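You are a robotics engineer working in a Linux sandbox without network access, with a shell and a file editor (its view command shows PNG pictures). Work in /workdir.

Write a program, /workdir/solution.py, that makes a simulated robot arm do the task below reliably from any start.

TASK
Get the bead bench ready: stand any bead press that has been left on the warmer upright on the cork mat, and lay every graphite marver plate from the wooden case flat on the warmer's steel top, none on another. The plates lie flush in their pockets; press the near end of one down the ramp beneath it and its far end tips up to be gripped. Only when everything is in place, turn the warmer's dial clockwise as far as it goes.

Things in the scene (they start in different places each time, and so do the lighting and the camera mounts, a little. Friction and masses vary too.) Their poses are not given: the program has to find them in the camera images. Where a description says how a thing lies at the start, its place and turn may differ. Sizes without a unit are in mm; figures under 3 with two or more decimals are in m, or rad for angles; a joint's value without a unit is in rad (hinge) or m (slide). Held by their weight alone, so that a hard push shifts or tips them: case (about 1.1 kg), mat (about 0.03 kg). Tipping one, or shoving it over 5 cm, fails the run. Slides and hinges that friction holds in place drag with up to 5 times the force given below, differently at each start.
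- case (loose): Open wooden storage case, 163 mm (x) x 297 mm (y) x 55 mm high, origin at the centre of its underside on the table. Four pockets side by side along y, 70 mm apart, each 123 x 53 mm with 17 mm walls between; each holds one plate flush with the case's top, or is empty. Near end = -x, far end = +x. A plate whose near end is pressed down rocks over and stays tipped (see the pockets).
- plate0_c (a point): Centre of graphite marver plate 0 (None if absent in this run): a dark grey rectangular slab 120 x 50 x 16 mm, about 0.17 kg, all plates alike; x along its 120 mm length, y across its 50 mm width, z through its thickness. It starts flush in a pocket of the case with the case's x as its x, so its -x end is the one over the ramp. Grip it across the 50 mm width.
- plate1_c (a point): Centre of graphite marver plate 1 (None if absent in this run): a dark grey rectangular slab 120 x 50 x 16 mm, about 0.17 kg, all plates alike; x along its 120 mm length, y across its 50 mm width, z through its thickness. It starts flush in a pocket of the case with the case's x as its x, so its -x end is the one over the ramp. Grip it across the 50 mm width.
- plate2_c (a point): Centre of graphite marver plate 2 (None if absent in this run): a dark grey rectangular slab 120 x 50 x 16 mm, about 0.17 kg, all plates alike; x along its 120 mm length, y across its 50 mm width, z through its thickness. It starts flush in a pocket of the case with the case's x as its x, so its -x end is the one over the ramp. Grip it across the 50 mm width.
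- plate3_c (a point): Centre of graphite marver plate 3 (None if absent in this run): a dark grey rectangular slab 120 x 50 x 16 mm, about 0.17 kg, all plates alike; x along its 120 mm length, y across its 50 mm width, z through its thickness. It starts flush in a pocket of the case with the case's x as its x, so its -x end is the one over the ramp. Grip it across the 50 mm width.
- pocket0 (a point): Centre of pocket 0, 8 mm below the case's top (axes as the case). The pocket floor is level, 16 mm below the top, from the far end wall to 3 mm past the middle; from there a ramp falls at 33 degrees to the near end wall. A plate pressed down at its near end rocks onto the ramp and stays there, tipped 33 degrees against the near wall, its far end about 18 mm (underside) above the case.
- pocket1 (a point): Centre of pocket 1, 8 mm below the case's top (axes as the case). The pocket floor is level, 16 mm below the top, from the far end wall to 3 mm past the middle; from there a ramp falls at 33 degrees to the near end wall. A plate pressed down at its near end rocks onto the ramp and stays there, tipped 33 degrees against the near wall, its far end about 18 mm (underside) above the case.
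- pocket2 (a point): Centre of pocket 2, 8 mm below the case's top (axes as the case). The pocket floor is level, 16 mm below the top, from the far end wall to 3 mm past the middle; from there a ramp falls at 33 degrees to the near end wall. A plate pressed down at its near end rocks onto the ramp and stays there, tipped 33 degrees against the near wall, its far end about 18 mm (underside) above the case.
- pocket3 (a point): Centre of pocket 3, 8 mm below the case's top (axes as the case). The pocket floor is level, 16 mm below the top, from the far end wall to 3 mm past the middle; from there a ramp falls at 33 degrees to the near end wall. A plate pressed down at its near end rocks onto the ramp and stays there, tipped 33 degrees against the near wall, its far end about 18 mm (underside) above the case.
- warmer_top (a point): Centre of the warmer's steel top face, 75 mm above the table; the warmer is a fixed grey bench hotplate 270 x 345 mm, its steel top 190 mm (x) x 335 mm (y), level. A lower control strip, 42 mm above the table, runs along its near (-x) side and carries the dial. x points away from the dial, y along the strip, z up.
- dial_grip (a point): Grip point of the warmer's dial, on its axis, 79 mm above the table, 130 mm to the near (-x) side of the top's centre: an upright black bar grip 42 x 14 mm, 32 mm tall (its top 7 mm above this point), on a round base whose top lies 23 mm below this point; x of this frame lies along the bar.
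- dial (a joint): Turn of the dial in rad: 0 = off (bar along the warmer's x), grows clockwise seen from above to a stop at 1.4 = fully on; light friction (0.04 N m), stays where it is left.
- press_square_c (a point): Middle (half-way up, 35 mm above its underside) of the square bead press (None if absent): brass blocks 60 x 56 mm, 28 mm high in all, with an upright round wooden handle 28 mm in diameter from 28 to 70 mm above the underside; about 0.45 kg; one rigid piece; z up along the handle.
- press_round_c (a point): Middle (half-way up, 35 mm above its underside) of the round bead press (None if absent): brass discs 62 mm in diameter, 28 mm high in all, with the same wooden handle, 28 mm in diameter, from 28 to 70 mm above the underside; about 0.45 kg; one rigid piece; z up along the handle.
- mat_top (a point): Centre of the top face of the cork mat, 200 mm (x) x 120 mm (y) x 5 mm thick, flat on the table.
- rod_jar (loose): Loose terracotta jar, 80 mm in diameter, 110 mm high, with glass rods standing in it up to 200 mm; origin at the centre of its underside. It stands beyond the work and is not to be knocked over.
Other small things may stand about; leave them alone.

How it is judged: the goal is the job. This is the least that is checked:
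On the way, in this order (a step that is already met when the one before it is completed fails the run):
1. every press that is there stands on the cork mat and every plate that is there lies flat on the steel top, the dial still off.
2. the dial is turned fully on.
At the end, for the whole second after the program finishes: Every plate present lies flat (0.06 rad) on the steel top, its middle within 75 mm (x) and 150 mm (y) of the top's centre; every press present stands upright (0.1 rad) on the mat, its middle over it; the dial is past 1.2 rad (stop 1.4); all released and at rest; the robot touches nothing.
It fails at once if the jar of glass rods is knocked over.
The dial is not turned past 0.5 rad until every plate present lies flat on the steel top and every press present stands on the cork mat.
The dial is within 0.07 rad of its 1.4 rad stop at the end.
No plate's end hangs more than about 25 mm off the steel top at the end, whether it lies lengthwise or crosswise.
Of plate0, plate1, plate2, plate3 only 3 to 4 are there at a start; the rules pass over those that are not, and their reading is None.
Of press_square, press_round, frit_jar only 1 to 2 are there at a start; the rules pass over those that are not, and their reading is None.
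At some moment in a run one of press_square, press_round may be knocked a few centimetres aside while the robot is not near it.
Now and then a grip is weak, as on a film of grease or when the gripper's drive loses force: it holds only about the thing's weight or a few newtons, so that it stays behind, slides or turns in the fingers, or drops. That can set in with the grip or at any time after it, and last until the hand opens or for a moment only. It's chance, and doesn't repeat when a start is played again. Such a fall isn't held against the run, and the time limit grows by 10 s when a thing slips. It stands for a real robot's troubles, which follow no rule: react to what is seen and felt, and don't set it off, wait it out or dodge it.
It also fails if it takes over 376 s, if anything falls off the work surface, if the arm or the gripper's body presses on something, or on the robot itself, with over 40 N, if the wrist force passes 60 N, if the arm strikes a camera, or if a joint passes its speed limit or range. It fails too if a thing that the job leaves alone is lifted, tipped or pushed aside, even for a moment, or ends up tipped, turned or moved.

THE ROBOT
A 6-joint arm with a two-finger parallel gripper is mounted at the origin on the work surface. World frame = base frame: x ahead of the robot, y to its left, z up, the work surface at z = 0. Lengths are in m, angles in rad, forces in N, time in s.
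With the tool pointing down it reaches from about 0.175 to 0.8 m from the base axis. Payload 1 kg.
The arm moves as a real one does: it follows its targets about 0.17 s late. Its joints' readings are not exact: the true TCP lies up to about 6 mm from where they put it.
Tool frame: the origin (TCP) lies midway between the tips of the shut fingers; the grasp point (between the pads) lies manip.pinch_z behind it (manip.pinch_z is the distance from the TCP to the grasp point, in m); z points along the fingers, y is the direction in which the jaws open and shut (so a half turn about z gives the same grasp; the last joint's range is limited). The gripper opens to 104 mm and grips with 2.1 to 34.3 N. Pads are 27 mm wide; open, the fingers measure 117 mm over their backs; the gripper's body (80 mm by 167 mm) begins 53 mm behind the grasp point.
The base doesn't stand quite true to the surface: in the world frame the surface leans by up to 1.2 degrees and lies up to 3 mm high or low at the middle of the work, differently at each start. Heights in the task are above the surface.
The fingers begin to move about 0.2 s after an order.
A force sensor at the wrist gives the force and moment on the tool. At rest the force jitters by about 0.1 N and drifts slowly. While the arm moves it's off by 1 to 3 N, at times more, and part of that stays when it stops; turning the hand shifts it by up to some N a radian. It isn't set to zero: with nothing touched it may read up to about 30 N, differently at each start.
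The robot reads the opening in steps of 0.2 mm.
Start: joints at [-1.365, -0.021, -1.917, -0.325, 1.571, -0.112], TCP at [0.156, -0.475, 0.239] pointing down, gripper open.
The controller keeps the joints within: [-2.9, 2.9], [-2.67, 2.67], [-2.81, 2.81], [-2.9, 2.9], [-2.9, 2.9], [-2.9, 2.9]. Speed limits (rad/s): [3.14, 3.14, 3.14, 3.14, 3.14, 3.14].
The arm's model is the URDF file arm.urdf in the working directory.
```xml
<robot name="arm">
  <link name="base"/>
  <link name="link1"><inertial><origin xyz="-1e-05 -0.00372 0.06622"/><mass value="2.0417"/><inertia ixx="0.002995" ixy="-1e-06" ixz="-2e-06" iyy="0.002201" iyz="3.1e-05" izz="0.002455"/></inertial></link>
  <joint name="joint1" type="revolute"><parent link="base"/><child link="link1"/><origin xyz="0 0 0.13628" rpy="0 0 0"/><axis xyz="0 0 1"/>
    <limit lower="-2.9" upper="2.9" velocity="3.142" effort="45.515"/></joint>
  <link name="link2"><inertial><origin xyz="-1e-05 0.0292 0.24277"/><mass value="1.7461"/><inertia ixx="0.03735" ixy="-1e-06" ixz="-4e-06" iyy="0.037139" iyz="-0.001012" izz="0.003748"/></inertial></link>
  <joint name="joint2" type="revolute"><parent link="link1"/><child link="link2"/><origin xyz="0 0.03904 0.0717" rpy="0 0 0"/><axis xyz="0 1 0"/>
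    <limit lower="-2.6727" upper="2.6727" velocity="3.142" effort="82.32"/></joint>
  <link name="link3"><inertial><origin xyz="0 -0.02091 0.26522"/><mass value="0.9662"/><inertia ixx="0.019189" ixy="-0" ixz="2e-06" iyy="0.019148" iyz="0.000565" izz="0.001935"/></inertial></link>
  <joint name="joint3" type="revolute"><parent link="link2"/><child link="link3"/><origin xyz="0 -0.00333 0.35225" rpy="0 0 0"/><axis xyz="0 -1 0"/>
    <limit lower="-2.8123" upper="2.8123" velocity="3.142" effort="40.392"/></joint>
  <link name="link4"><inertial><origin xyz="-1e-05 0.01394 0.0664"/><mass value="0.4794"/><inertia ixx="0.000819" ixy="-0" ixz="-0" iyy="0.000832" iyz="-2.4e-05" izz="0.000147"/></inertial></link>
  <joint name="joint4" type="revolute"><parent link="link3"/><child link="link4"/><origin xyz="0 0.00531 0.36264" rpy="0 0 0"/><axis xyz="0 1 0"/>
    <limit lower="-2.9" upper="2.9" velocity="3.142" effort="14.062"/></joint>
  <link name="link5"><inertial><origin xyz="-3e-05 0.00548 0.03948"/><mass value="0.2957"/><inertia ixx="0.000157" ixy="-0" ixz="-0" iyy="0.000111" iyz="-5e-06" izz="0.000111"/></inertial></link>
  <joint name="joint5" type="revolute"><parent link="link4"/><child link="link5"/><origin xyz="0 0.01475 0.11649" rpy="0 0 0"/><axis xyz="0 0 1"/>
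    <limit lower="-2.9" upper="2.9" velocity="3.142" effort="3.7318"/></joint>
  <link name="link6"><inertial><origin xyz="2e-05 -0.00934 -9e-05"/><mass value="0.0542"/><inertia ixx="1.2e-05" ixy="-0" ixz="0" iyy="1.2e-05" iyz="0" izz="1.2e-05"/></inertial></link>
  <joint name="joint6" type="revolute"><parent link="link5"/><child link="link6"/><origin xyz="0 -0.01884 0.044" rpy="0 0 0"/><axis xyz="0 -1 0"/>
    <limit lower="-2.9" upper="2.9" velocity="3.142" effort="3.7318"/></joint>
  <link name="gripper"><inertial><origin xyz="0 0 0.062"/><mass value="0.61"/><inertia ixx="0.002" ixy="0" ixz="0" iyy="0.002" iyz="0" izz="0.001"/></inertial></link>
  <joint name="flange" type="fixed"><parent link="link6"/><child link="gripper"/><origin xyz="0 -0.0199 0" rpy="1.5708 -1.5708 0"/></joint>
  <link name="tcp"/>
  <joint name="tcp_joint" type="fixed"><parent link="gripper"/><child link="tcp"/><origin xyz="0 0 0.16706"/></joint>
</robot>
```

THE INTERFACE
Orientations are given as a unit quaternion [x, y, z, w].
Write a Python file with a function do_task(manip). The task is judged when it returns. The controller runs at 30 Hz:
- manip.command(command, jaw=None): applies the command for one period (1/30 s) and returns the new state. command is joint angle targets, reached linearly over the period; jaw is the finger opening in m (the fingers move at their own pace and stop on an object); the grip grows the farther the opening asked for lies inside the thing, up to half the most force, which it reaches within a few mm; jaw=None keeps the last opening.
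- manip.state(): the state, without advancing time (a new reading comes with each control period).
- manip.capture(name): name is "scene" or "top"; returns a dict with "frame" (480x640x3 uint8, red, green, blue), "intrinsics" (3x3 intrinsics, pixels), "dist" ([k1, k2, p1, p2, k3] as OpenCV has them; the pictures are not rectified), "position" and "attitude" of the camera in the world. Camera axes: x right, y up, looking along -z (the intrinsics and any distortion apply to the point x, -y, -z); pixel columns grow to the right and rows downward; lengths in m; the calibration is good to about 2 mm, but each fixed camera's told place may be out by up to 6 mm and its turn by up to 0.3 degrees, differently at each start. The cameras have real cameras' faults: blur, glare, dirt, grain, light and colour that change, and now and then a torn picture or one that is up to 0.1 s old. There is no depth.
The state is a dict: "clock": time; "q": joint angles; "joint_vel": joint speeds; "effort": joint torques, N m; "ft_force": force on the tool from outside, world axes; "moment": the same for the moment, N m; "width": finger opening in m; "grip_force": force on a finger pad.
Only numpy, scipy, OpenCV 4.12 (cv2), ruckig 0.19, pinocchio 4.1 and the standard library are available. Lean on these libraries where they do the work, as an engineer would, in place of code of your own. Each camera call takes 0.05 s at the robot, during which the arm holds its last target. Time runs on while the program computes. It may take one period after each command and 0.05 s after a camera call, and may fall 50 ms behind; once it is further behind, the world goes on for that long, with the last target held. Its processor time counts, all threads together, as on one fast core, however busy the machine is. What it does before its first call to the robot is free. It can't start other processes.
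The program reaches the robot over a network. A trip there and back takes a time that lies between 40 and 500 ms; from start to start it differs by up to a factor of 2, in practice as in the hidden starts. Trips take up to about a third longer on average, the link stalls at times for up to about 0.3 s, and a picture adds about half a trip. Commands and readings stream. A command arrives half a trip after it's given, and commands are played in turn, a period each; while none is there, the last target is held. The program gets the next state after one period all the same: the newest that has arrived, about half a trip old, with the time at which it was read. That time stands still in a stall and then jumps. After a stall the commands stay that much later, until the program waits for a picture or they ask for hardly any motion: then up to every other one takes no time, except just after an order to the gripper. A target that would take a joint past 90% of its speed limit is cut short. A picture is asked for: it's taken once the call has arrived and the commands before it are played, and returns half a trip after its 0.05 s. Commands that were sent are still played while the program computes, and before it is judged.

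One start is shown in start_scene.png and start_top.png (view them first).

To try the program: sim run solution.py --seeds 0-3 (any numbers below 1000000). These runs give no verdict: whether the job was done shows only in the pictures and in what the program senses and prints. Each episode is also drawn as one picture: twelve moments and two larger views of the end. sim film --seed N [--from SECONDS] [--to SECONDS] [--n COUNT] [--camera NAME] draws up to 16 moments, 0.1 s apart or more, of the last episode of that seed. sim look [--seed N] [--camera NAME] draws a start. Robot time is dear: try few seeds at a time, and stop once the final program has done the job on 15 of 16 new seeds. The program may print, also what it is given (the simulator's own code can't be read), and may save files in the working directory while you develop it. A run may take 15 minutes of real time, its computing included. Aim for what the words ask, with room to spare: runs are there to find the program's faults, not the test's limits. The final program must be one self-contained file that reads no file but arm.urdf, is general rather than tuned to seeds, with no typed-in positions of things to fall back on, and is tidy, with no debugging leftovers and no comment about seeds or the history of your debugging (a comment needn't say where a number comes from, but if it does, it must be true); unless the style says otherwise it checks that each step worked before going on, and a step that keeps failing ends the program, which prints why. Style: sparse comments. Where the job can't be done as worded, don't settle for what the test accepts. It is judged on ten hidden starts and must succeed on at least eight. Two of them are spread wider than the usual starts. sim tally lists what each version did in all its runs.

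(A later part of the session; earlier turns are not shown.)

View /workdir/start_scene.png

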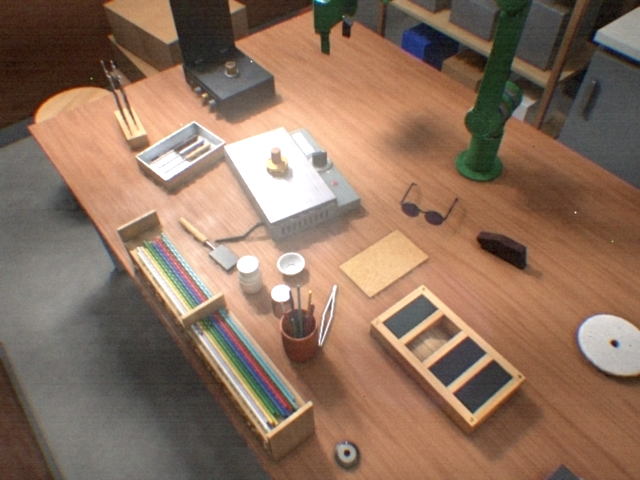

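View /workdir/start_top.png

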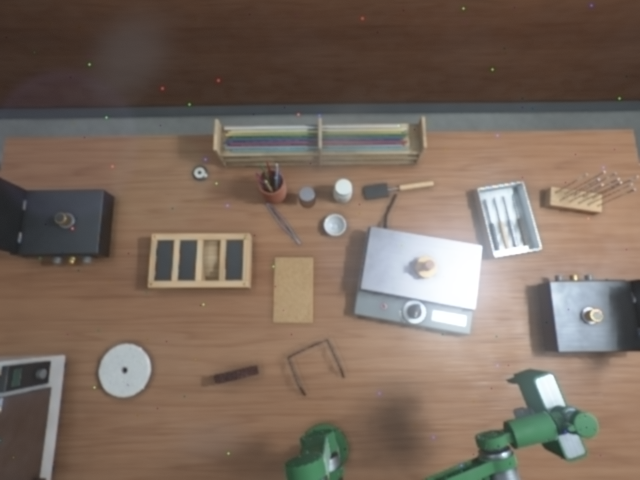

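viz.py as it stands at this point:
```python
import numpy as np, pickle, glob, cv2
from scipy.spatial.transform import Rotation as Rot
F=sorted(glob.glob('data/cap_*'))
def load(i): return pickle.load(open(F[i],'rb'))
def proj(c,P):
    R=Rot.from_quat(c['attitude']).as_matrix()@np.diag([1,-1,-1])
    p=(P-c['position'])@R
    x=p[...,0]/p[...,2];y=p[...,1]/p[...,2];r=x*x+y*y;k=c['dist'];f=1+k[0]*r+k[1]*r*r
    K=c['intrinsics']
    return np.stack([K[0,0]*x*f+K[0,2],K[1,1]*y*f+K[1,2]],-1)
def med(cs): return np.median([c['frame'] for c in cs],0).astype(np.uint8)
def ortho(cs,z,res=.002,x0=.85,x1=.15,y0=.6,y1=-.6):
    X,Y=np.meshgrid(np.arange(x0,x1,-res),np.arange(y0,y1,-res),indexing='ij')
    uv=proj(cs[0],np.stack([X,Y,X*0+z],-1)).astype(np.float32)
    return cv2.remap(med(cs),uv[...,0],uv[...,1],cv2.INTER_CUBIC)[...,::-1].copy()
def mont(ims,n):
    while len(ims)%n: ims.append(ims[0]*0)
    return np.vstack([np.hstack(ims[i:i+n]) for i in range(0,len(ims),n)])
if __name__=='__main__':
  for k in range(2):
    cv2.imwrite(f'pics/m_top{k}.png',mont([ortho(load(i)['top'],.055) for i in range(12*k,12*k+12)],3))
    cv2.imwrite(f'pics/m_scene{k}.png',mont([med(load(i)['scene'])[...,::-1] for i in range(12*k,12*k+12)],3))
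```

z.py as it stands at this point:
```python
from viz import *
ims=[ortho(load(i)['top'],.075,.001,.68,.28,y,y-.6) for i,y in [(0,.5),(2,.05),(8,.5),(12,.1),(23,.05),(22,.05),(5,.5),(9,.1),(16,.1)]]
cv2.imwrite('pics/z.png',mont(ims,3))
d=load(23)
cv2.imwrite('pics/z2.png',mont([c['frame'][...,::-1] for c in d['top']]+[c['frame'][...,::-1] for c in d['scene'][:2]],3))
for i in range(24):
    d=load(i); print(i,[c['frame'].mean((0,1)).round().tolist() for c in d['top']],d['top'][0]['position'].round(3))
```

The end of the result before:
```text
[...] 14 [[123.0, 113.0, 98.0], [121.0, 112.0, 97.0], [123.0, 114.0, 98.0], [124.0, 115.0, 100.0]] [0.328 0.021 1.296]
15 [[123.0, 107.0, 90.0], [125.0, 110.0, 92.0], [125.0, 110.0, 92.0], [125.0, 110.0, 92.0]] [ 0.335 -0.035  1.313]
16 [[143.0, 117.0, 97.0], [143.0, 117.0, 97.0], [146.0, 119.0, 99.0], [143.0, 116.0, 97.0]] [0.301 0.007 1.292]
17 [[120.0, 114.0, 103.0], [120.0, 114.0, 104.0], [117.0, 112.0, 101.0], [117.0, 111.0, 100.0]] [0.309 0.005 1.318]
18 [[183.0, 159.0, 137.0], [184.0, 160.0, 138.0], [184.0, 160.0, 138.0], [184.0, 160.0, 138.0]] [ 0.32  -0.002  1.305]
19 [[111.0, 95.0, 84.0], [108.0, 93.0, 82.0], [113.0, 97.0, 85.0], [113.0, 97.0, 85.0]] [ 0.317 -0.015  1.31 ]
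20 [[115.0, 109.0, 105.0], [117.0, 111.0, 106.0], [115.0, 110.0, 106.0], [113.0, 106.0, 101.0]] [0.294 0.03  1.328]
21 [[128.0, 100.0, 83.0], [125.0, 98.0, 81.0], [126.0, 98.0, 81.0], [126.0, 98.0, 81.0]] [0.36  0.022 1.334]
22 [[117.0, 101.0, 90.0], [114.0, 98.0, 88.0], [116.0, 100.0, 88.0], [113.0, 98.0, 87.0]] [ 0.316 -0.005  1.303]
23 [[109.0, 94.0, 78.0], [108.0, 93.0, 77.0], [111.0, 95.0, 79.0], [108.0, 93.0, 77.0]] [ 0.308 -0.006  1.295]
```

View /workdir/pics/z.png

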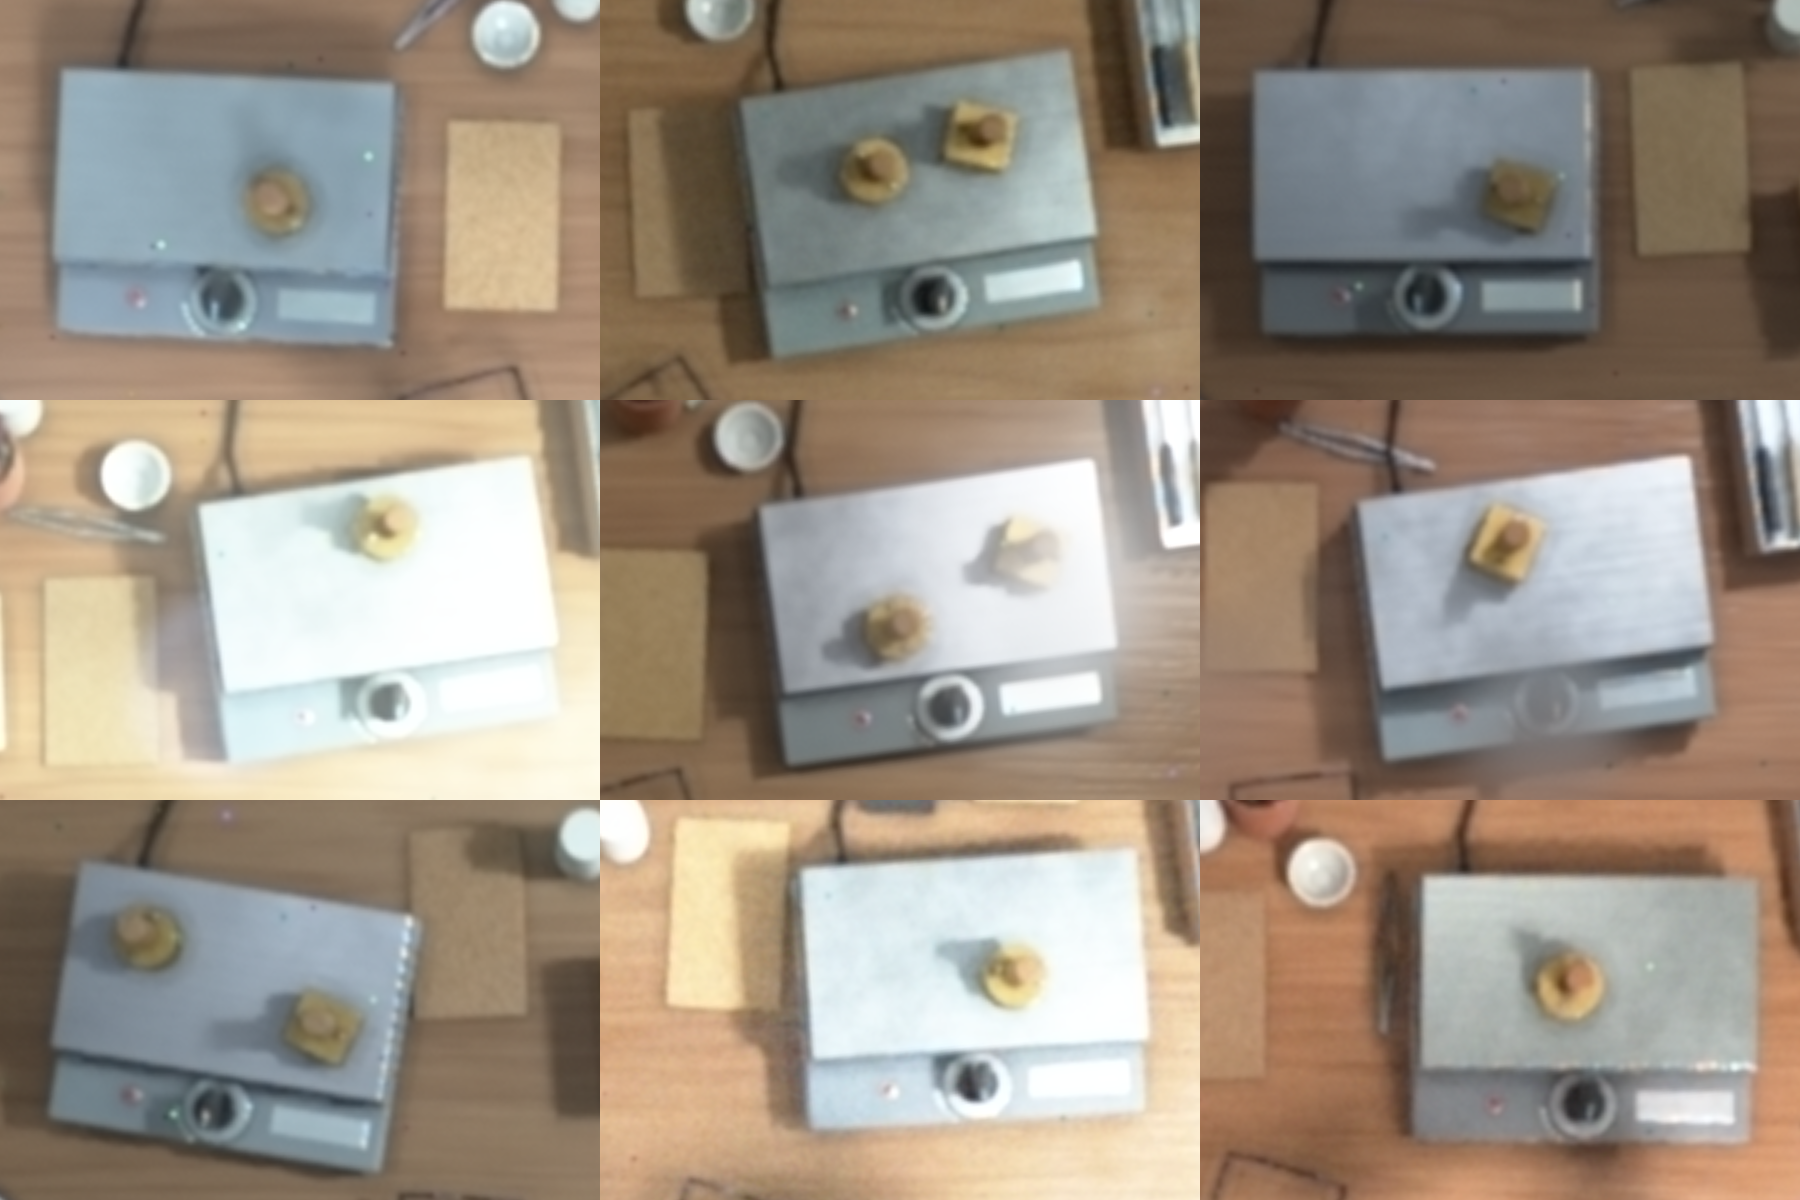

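```bash
cd /workdir; cat > p_vision.py <<'E'
"""Bead bench: presses onto the cork mat, marver plates onto the warmer, then the dial on."""
import cv2
import numpy as np
import pinocchio as pin
from scipy.optimize import minimize
from scipy.spatial.transform import Rotation

cv2.setNumThreads(1)

CASE, CASE_H = (0.163, 0.297), 0.055
POCKET_Y = (-0.105, -0.035, 0.035, 0.105)
PLATE, PLATE_H = (0.120, 0.050), 0.016
TOP, TOP_H = (0.190, 0.335), 0.075
STRIP_X, STRIP_H = -0.175, 0.042
MAT, MAT_H = (0.200, 0.120), 0.005
DIAL_X, DIAL_Z, DIAL_STOP = -0.130, 0.079, 1.4
RAMP = np.radians(33)
UP = np.array([0.0, 0.0, 1.0])
WORK = (0.15, 0.82, -0.68, 0.68)


class Failure(Exception):
    pass


def wrap(angle, period=2 * np.pi):
    return (angle + period / 2) % period - period / 2


def turn_z(yaw):
    c, s = np.cos(yaw), np.sin(yaw)
    return np.array([[c, -s, 0], [s, c, 0], [0, 0, 1.0]])


def to_world(pose, points):
    """Points of a thing whose pose is (x, y, yaw)."""
    return np.asarray(points, float) @ turn_z(pose[2]).T + [pose[0], pose[1], 0]


def to_local(pose, points):
    return (np.asarray(points, float) - [pose[0], pose[1], 0]) @ turn_z(pose[2])


def within(pose, size, points, margin=0.0):
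    return np.all(np.abs(to_local(pose, points)[..., :2]) < np.array(size) / 2 + margin, axis=-1)


def grid(x0, x1, y0, y1, z, step):
    x, y = np.meshgrid(np.arange(x0, x1, step), np.arange(y0, y1, step), indexing="ij")
    return np.stack([x, y, np.full_like(x, z)], -1)


def patch(size, z, centre=(0, 0), step=0.004):
    (x, y), (a, b) = centre, np.array(size) / 2
    return grid(x - a, x + a + 1e-6, y - b, y + b + 1e-6, z, step).reshape(-1, 3)


def outline(size, z, centre=(0, 0)):
    """The far, left, near and right edge of a rectangle: points and outward normals."""
    along = np.linspace(-0.44, 0.44, 16)[:, None]
    half, edges = np.array([*size, 0]) / 2, []
    for normal in np.array([[1, 0, 0], [0, 1, 0], [-1, 0, 0], [0, -1, 0]]):
        points = [*centre, z] + normal * half + along * np.cross(UP, normal) * 2 * half
        edges.append([points, np.tile(normal, (len(points), 1))])
    return np.array(edges)


class View:
    """The median of a few pictures from one camera, sampled at world points."""

    def __init__(self, shots):
        shot = shots[-1]
        self.position = np.array(shot["position"])
        self.axes = Rotation.from_quat(shot["attitude"]).as_matrix() * [1, -1, -1]
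        self.matrix, self.dist = shot["intrinsics"], shot["dist"]
        rgb = np.median([s["frame"] for s in shots], axis=0).astype(np.float32)
        self.rgb = cv2.GaussianBlur(rgb, (0, 0), 0.6)
        self.log = np.log(self.rgb + 12)
        self.light = self.log.mean(axis=2)
        self.warm = self.log[..., 0] - self.log[..., 2]
        self.yellow = self.log[..., 1] - self.log[..., 2]

    def project(self, points):
        p = (points - self.position) @ self.axes
        xy = p[..., :2] / p[..., 2:]
        r2 = np.sum(xy * xy, axis=-1, keepdims=True)
        k1, k2, p1, p2, k3 = self.dist
        tangential = 2 * xy * (xy @ [p2, p1])[..., None] + r2 * [p2, p1]
        xy = xy * (1 + r2 * (k1 + r2 * (k2 + r2 * k3))) + tangential
        return xy * np.diag(self.matrix)[:2] + self.matrix[:2, 2]

    def sample(self, image, points):
        uv = self.project(points).astype(np.float32)
        values = cv2.remap(image, uv.reshape(-1, uv.shape[-2], 2), None, cv2.INTER_LINEAR,
                           borderMode=cv2.BORDER_REPLICATE)
        return values.reshape(uv.shape[:-1] + image.shape[2:])

    def contrast(self, image, pose, edges, reach=0.003):
        """Inside minus outside at each point of the edges."""
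        points, shift = edges[:, 0], edges[:, 1] * reach
        inner, outer = self.sample(image, to_world(pose, [points - shift, points + shift]))
        return inner - outer


def refine(score, start, steps):
    simplex = np.vstack([np.zeros(len(steps)), np.eye(len(steps))])
    best = minimize(lambda d: -score(start + d * steps), simplex[0], method="Nelder-Mead",
                    options=dict(initial_simplex=simplex, xatol=0.04, fatol=1e-2, maxfev=200))
    return start + best.x * steps, -best.fun


def sweep(view, image, z, yaws, respond, allowed=None, step=0.004):
    """Best (x, y, yaw) and its score; respond scores a plan view turned to each yaw."""
    x0, x1, y0, y1 = WORK
    best = (None, -np.inf)
    for yaw in yaws:
        corners = patch((x1 - x0, y1 - y0), z, ((x0 + x1) / 2, (y0 + y1) / 2), 0.05) @ turn_z(yaw)
        low, high = corners.min(axis=0), corners.max(axis=0)
        points = grid(low[0], high[0], low[1], high[1], z, step) @ turn_z(yaw).T
        score = respond(view.sample(image, points))
        x, y = points[..., 0], points[..., 1]
        usable = (x > x0 + 0.08) & (x < x1 - 0.08) & (y > y0 + 0.08) & (y < y1 - 0.08)
        score = np.where(usable & allowed(points) if allowed else usable, score, -np.inf)
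        at = np.unravel_index(np.argmax(score), score.shape)
        if score[at] > best[1]:
            best = (np.array([x[at], y[at], yaw]), score[at])
    return best


def correlate(plan, template):
    rows, cols = (n // 2 for n in template.shape)
    padded = cv2.copyMakeBorder(plan, rows, rows, cols, cols, cv2.BORDER_REPLICATE)
    return cv2.matchTemplate(padded, template.astype(np.float32), cv2.TM_CCOEFF_NORMED)


def stencil(size, step=0.004):
    a, b = (int(s / 2 / step) * step for s in size)
    return grid(-a, a + 1e-6, -b, b + 1e-6, 0, step)


def side_steps(plan, size, step=0.004):
    """For a rectangle centred on each cell, inside minus outside along each half of each side."""
    steps = []
    for axis in (0, 1):
        half, quarter = round(size[axis] / 2 / step), round(size[1 - axis] / 4 / step)
        change = np.roll(plan, -1, axis) - np.roll(plan, 1, axis)
        change = cv2.blur(change, (2 * quarter - 1, 1) if axis == 0 else (1, 2 * quarter - 1))
        for side in (1, -1):
            moved = -side * np.roll(change, -side * half, axis)
            steps += [np.roll(moved, part * quarter, 1 - axis) for part in (1, -1)]
    return np.array(steps)


def fit_case(view, pose):
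    pockets = np.concatenate([outline((0.1215, 0.0515), CASE_H, (0, y)) for y in POCKET_Y])

    def score(p):
        return -np.tanh(view.contrast(view.light, p, pockets) / 0.6).mean()
    return refine(score, pose, np.array([0.003, 0.003, 0.03]))[0]


def find_case(view):
    cells = stencil(CASE)
    frame = ~np.any([within((0, y, 0), PLATE, cells) for y in POCKET_Y], axis=0)
    pose, match = sweep(view, view.light + view.warm, CASE_H, np.arange(-1.0, 1.01, 0.08),
                        lambda plan: correlate(plan, frame))
    if match < 0.45:
        raise Failure("the case is not to be seen")
    return fit_case(view, pose)


def find_warmer(view):
    size, centre = (0.270, 0.345), -0.040
    pose, match = sweep(view, view.warm, 0.06, np.arange(-0.8, 0.81, 0.05),
                        lambda plan: np.tanh(-side_steps(cv2.blur(plan, (3, 3)), size) / 0.1).mean(axis=0))
    if match < 0.35:
        raise Failure("the warmer is not to be seen")
    pose[:2] = to_world(pose, [-centre, 0, 0])[:2]
    top = outline(TOP, TOP_H)
    strip = outline((0.08, 0.345), STRIP_H, (STRIP_X + 0.04, 0))[1:]
    rim = np.concatenate([top[[0, 1, 3]], strip])

    def score(p, reach):
        grey = np.tanh(-view.contrast(view.warm, p, rim, reach) / 0.3).mean(axis=1)
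        bright = np.tanh(view.contrast(view.light, p, top, reach) / 0.4).mean(axis=1)
        return grey @ [1, 1, 1, 0.4, 1, 0.4] + np.abs(bright).sum()
    for reach in (0.008, 0.003):
        pose = refine(lambda p: score(p, reach), pose, np.array([1, 1, 6]) * reach)[0]
    return pose


def fit_mat(view, pose):
    edges = outline(MAT, MAT_H).reshape(4, 2, 2, 8, 3).swapaxes(1, 2).reshape(8, 2, 8, 3)

    def score(p):
        return np.tanh(view.contrast(view.light + 2 * view.yellow, p, edges).mean(axis=1) / 0.2).mean()
    return refine(score, pose, np.array([0.003, 0.003, 0.03]))


def find_mat(view, case, warmer):
    def clear(points):
        return ~within(case, CASE, points, 0.04) & ~within(warmer, (0.3, 0.345), points, 0.02)
    pose, match = sweep(view, view.light + 2 * view.yellow, MAT_H, np.arange(-0.7, 0.71, 0.05),
                        lambda plan: np.tanh(side_steps(plan, MAT) / 0.08).mean(axis=0), clear)
    print('mat',match)
    if match < 0.4:
        raise Failure("the mat is not to be seen")
    return fit_mat(view, pose)[0]
E
cat > t1.py <<'E'
from viz import load,mont
from p_vision import *
import time
def draw(v,items,res=.002):
    P=grid(.2,.8,-.6,.6,.055,res)[::-1,::-1]
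    im=cv2.resize(v.rgb[100:400,60:580,::-1].astype(np.uint8),None,fx=1.7,fy=1.7,interpolation=cv2.INTER_CUBIC).copy()
    for pose,size,z in items:
        c=to_world(pose,[[a*size[0]/2,b*size[1]/2,z] for a,b in[(1,1),(1,-1),(-1,-1),(-1,1)]])
        uv=(v.project(c)-[60,100]+.5)*1.7-.5
        cv2.polylines(im,[np.round(uv*16).astype(np.int32)],True,(0,0,255),1,cv2.LINE_AA,4)
    return im[40:400,60:830]
if __name__=='__main__':
  ims=[]
  for i in range(24):
    v=View(load(i)['top'][:3]);t=time.process_time()
    c=find_case(v);w=find_warmer(v);m=find_mat(v,c,w)
    pk=[[np.median(v.sample(im,to_world(c,patch((.09,.03),CASE_H,(0,y)))))-np.median(v.sample(im,to_world(c,np.vstack([patch((.09,.004),CASE_H,(0,y+s*.035)) for s in(1,-1)])))) for y in POCKET_Y] for im in (v.light,v.warm)]
    print(i,c.round(3),w.round(3),m.round(3),round(time.process_time()-t,2),np.round(pk,2).tolist())
    ims.append(draw(v,[(c,CASE,CASE_H),(w,TOP,TOP_H),(m,MAT,MAT_H)]))
  cv2.imwrite('pics/z.png',mont(ims[:12],3));cv2.imwrite('pics/z2.png',mont(ims[12:],3))
E
python t1.py
```

View /workdir/pics/z.png

View /workdir/pics/z2.png

```text
mat 0.97734976
0 [ 0.413 -0.298 -0.292] [ 0.512  0.277 -0.046] [ 0.472 -0.003 -0.021] 1.16 [[-0.7900000214576721, -0.7200000286102295, -0.05999999865889549, -0.7400000095367432], [-0.3499999940395355, -0.3499999940395355, 0.009999999776482582, -0.3400000035762787]]
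mat 0.81743056
1 [0.411 0.246 0.066] [ 0.516 -0.282 -0.014] [ 0.722 -0.568 -0.014] 1.03 [[-0.6600000262260437, -0.6399999856948853, -0.5, -0.6100000143051147], [-0.3199999928474426, -0.28999999165534973, -0.2199999988079071, -0.3100000023841858]]
mat 0.9074873
2 [ 0.468  0.291 -0.125] [ 0.514 -0.268  0.151] [ 0.654 -0.577  0.147] 1.02 [[-0.7900000214576721, -0.09000000357627869, -0.7699999809265137, -0.7599999904632568], [-0.36000001430511475, -0.0, -0.33000001311302185, -0.33000001311302185]]
mat 0.8876339
3 [ 0.534 -0.309 -0.187] [ 0.521  0.271 -0.136] [ 0.648 -0.578  0.154] 0.95 [[-0.5899999737739563, -0.75, -0.7200000286102295, -0.6899999976158142], [-0.28999999165534973, -0.23999999463558197, -0.25999999046325684, -0.3100000023841858]]
mat 0.96156675
4 [ 0.417 -0.396 -0.176] [0.519 0.291 0.017] [ 0.462 -0.113 -0.002] 0.95 [[-0.6399999856948853, -0.6399999856948853, -0.009999999776482582, -0.6600000262260437], [-0.27000001072883606, -0.2800000011920929, 0.009999999776482582, -0.3199999928474426]]
mat 0.8666213
5 [ 0.462 -0.262  0.082] [ 0.501  0.268 -0.168] [ 0.652 -0.585  0.151] 0.96 [[-0.699999988079071, -0.7099999785423279, -0.7599999904632568, -0.7099999785423279], [-0.25, -0.23999999463558197, -0.2800000011920929, -0.3199999928474426]]
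mat 0.9572511
6 [ 0.589 -0.236  0.246] [ 0.538  0.281 -0.067] [ 0.652 -0.582  0.188] 1.03 [[-0.6100000143051147, -0.6200000047683716, -0.6499999761581421, -0.7099999785423279], [-0.27000001072883606, -0.25, -0.28999999165534973, -0.2800000011920929]]
mat 0.9302486
7 [ 0.412 -0.39  -0.192] [ 0.512  0.265 -0.116] [ 0.524 -0.103 -0.004] 1.05 [[-0.5600000023841858, -0.6700000166893005, -0.6200000047683716, -0.7099999785423279], [-0.30000001192092896, -0.2800000011920929, -0.28999999165534973, -0.28999999165534973]]
mat 0.9687663
8 [ 0.459 -0.266  0.216] [0.517 0.278 0.004] [0.533 0.01  0.045] 1.01 [[-0.6499999761581421, -0.4699999988079071, -0.8100000023841858, -0.800000011920929], [-0.28999999165534973, 0.09000000357627869, -0.25999999046325684, -0.2800000011920929]]
mat 0.92758846
9 [0.533 0.297 0.344] [ 0.529 -0.273  0.058] [ 0.579 -0.029 -0.052] 1.04 [[-0.6000000238418579, -0.6600000262260437, -0.699999988079071, -0.6899999976158142], [-0.27000001072883606, -0.23999999463558197, -0.2199999988079071, -0.27000001072883606]]
mat 0.8957668
10 [0.392 0.252 0.396] [ 0.526 -0.276  0.019] [ 0.647 -0.564  0.028] 1.07 [[-0.7699999809265137, -0.05999999865889549, -0.75, -0.800000011920929], [-0.33000001311302185, -0.019999999552965164, -0.36000001430511475, -0.3400000035762787]]
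mat 0.94270986
11 [ 0.414 -0.343 -0.292] [0.529 0.291 0.008] [0.481 0.013 0.001] 1.08 [[-0.6399999856948853, -0.019999999552965164, -0.7099999785423279, -0.6499999761581421], [-0.30000001192092896, 0.029999999329447746, -0.30000001192092896, -0.3100000023841858]]
mat 0.7135584
12 [0.408 0.252 0.037] [ 0.508 -0.277  0.142] [ 0.696 -0.059  0.088] 1.17 [[-0.44999998807907104, -0.44999998807907104, -0.4699999988079071, -0.4699999988079071], [-0.14000000059604645, -0.15000000596046448, -0.11999999731779099, -0.15000000596046448]]
mat 0.9573797
13 [ 0.522 -0.275  0.353] [0.529 0.285 0.066] [ 0.447 -0.009 -0.016] 1.09 [[-0.6399999856948853, -0.6200000047683716, -0.6000000238418579, 0.019999999552965164], [-0.2800000011920929, -0.2800000011920929, -0.3100000023841858, -0.019999999552965164]]
mat 0.97870094
14 [ 0.507 -0.244  0.099] [ 0.506  0.278 -0.035] [ 0.553 -0.016 -0.007] 1.06 [[-0.6000000238418579, -0.6399999856948853, -0.5699999928474426, -0.5799999833106995], [-0.30000001192092896, -0.2800000011920929, -0.3199999928474426, -0.029999999329447746]]
mat 0.8414161
15 [ 0.443 -0.209 -0.287] [ 0.506  0.269 -0.094] [ 0.543 -0.026  0.025] 1.03 [[-0.5899999737739563, -0.6200000047683716, -0.6000000238418579, -0.6499999761581421], [-0.3100000023841858, -0.3100000023841858, -0.3100000023841858, 0.09000000357627869]]
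mat 0.7481481
16 [ 0.412  0.386 -0.141] [ 0.51  -0.288 -0.014] [ 0.681 -0.585  0.136] 1.04 [[-0.7099999785423279, -0.7099999785423279, -0.6800000071525574, -0.5400000214576721], [-0.33000001311302185, -0.27000001072883606, -0.23999999463558197, -0.27000001072883606]]
mat 0.9848242
17 [ 0.462 -0.296  0.132] [ 0.526  0.279 -0.061] [ 0.424 -0.005 -0.   ] 1.08 [[-0.49000000953674316, -0.699999988079071, -0.7099999785423279, -0.7200000286102295], [-0.23000000417232513, -0.23999999463558197, -0.25999999046325684, -0.28999999165534973]]
mat 0.67590755
18 [ 0.554  0.314 -0.171] [ 0.524 -0.269 -0.189] [ 0.726 -0.41  -0.25 ] 1.08 [[-0.6000000238418579, -0.6000000238418579, -0.6399999856948853, -0.6499999761581421], [-0.25999999046325684, -0.27000001072883606, -0.27000001072883606, -0.28999999165534973]]
mat 0.90966
19 [ 0.407 -0.316 -0.322] [0.519 0.291 0.178] [ 0.657 -0.554  0.138] 1.12 [[-0.3400000035762787, -0.46000000834465027, -0.5899999737739563, -0.7200000286102295], [-0.2800000011920929, -0.25999999046325684, -0.25999999046325684, -0.27000001072883606]]
mat 0.9403183
20 [ 0.498  0.379 -0.076] [ 0.513 -0.297  0.106] [ 0.466 -0.002  0.019] 1.08 [[-0.6499999761581421, -0.6899999976158142, -0.6499999761581421, -0.3799999952316284], [-0.33000001311302185, -0.30000001192092896, -0.33000001311302185, 0.03999999910593033]]
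mat 0.793996
21 [0.479 0.448 0.535] [ 0.543 -0.279 -0.121] [ 0.437  0.094 -0.002] 1.08 [[-0.6800000071525574, -0.7200000286102295, -0.7200000286102295, -0.28999999165534973], [-0.3400000035762787, -0.3100000023841858, -0.25999999046325684, 0.03999999910593033]]
mat 0.9962227
22 [0.437 0.245 0.257] [ 0.509 -0.285  0.133] [ 0.644 -0.582  0.175] 1.09 [[-0.6600000262260437, -0.75, -0.7799999713897705, -0.7200000286102295], [-0.23000000417232513, -0.23999999463558197, -0.23999999463558197, -0.27000001072883606]]
mat 0.95965517
23 [0.391 0.272 0.113] [ 0.505 -0.286  0.13 ] [ 0.444  0.001 -0.037] 1.06 [[-0.7400000095367432, -0.009999999776482582, -0.75, -0.8199999928474426], [-0.33000001311302185, 0.03999999910593033, -0.3199999928474426, -0.30000001192092896]]
```

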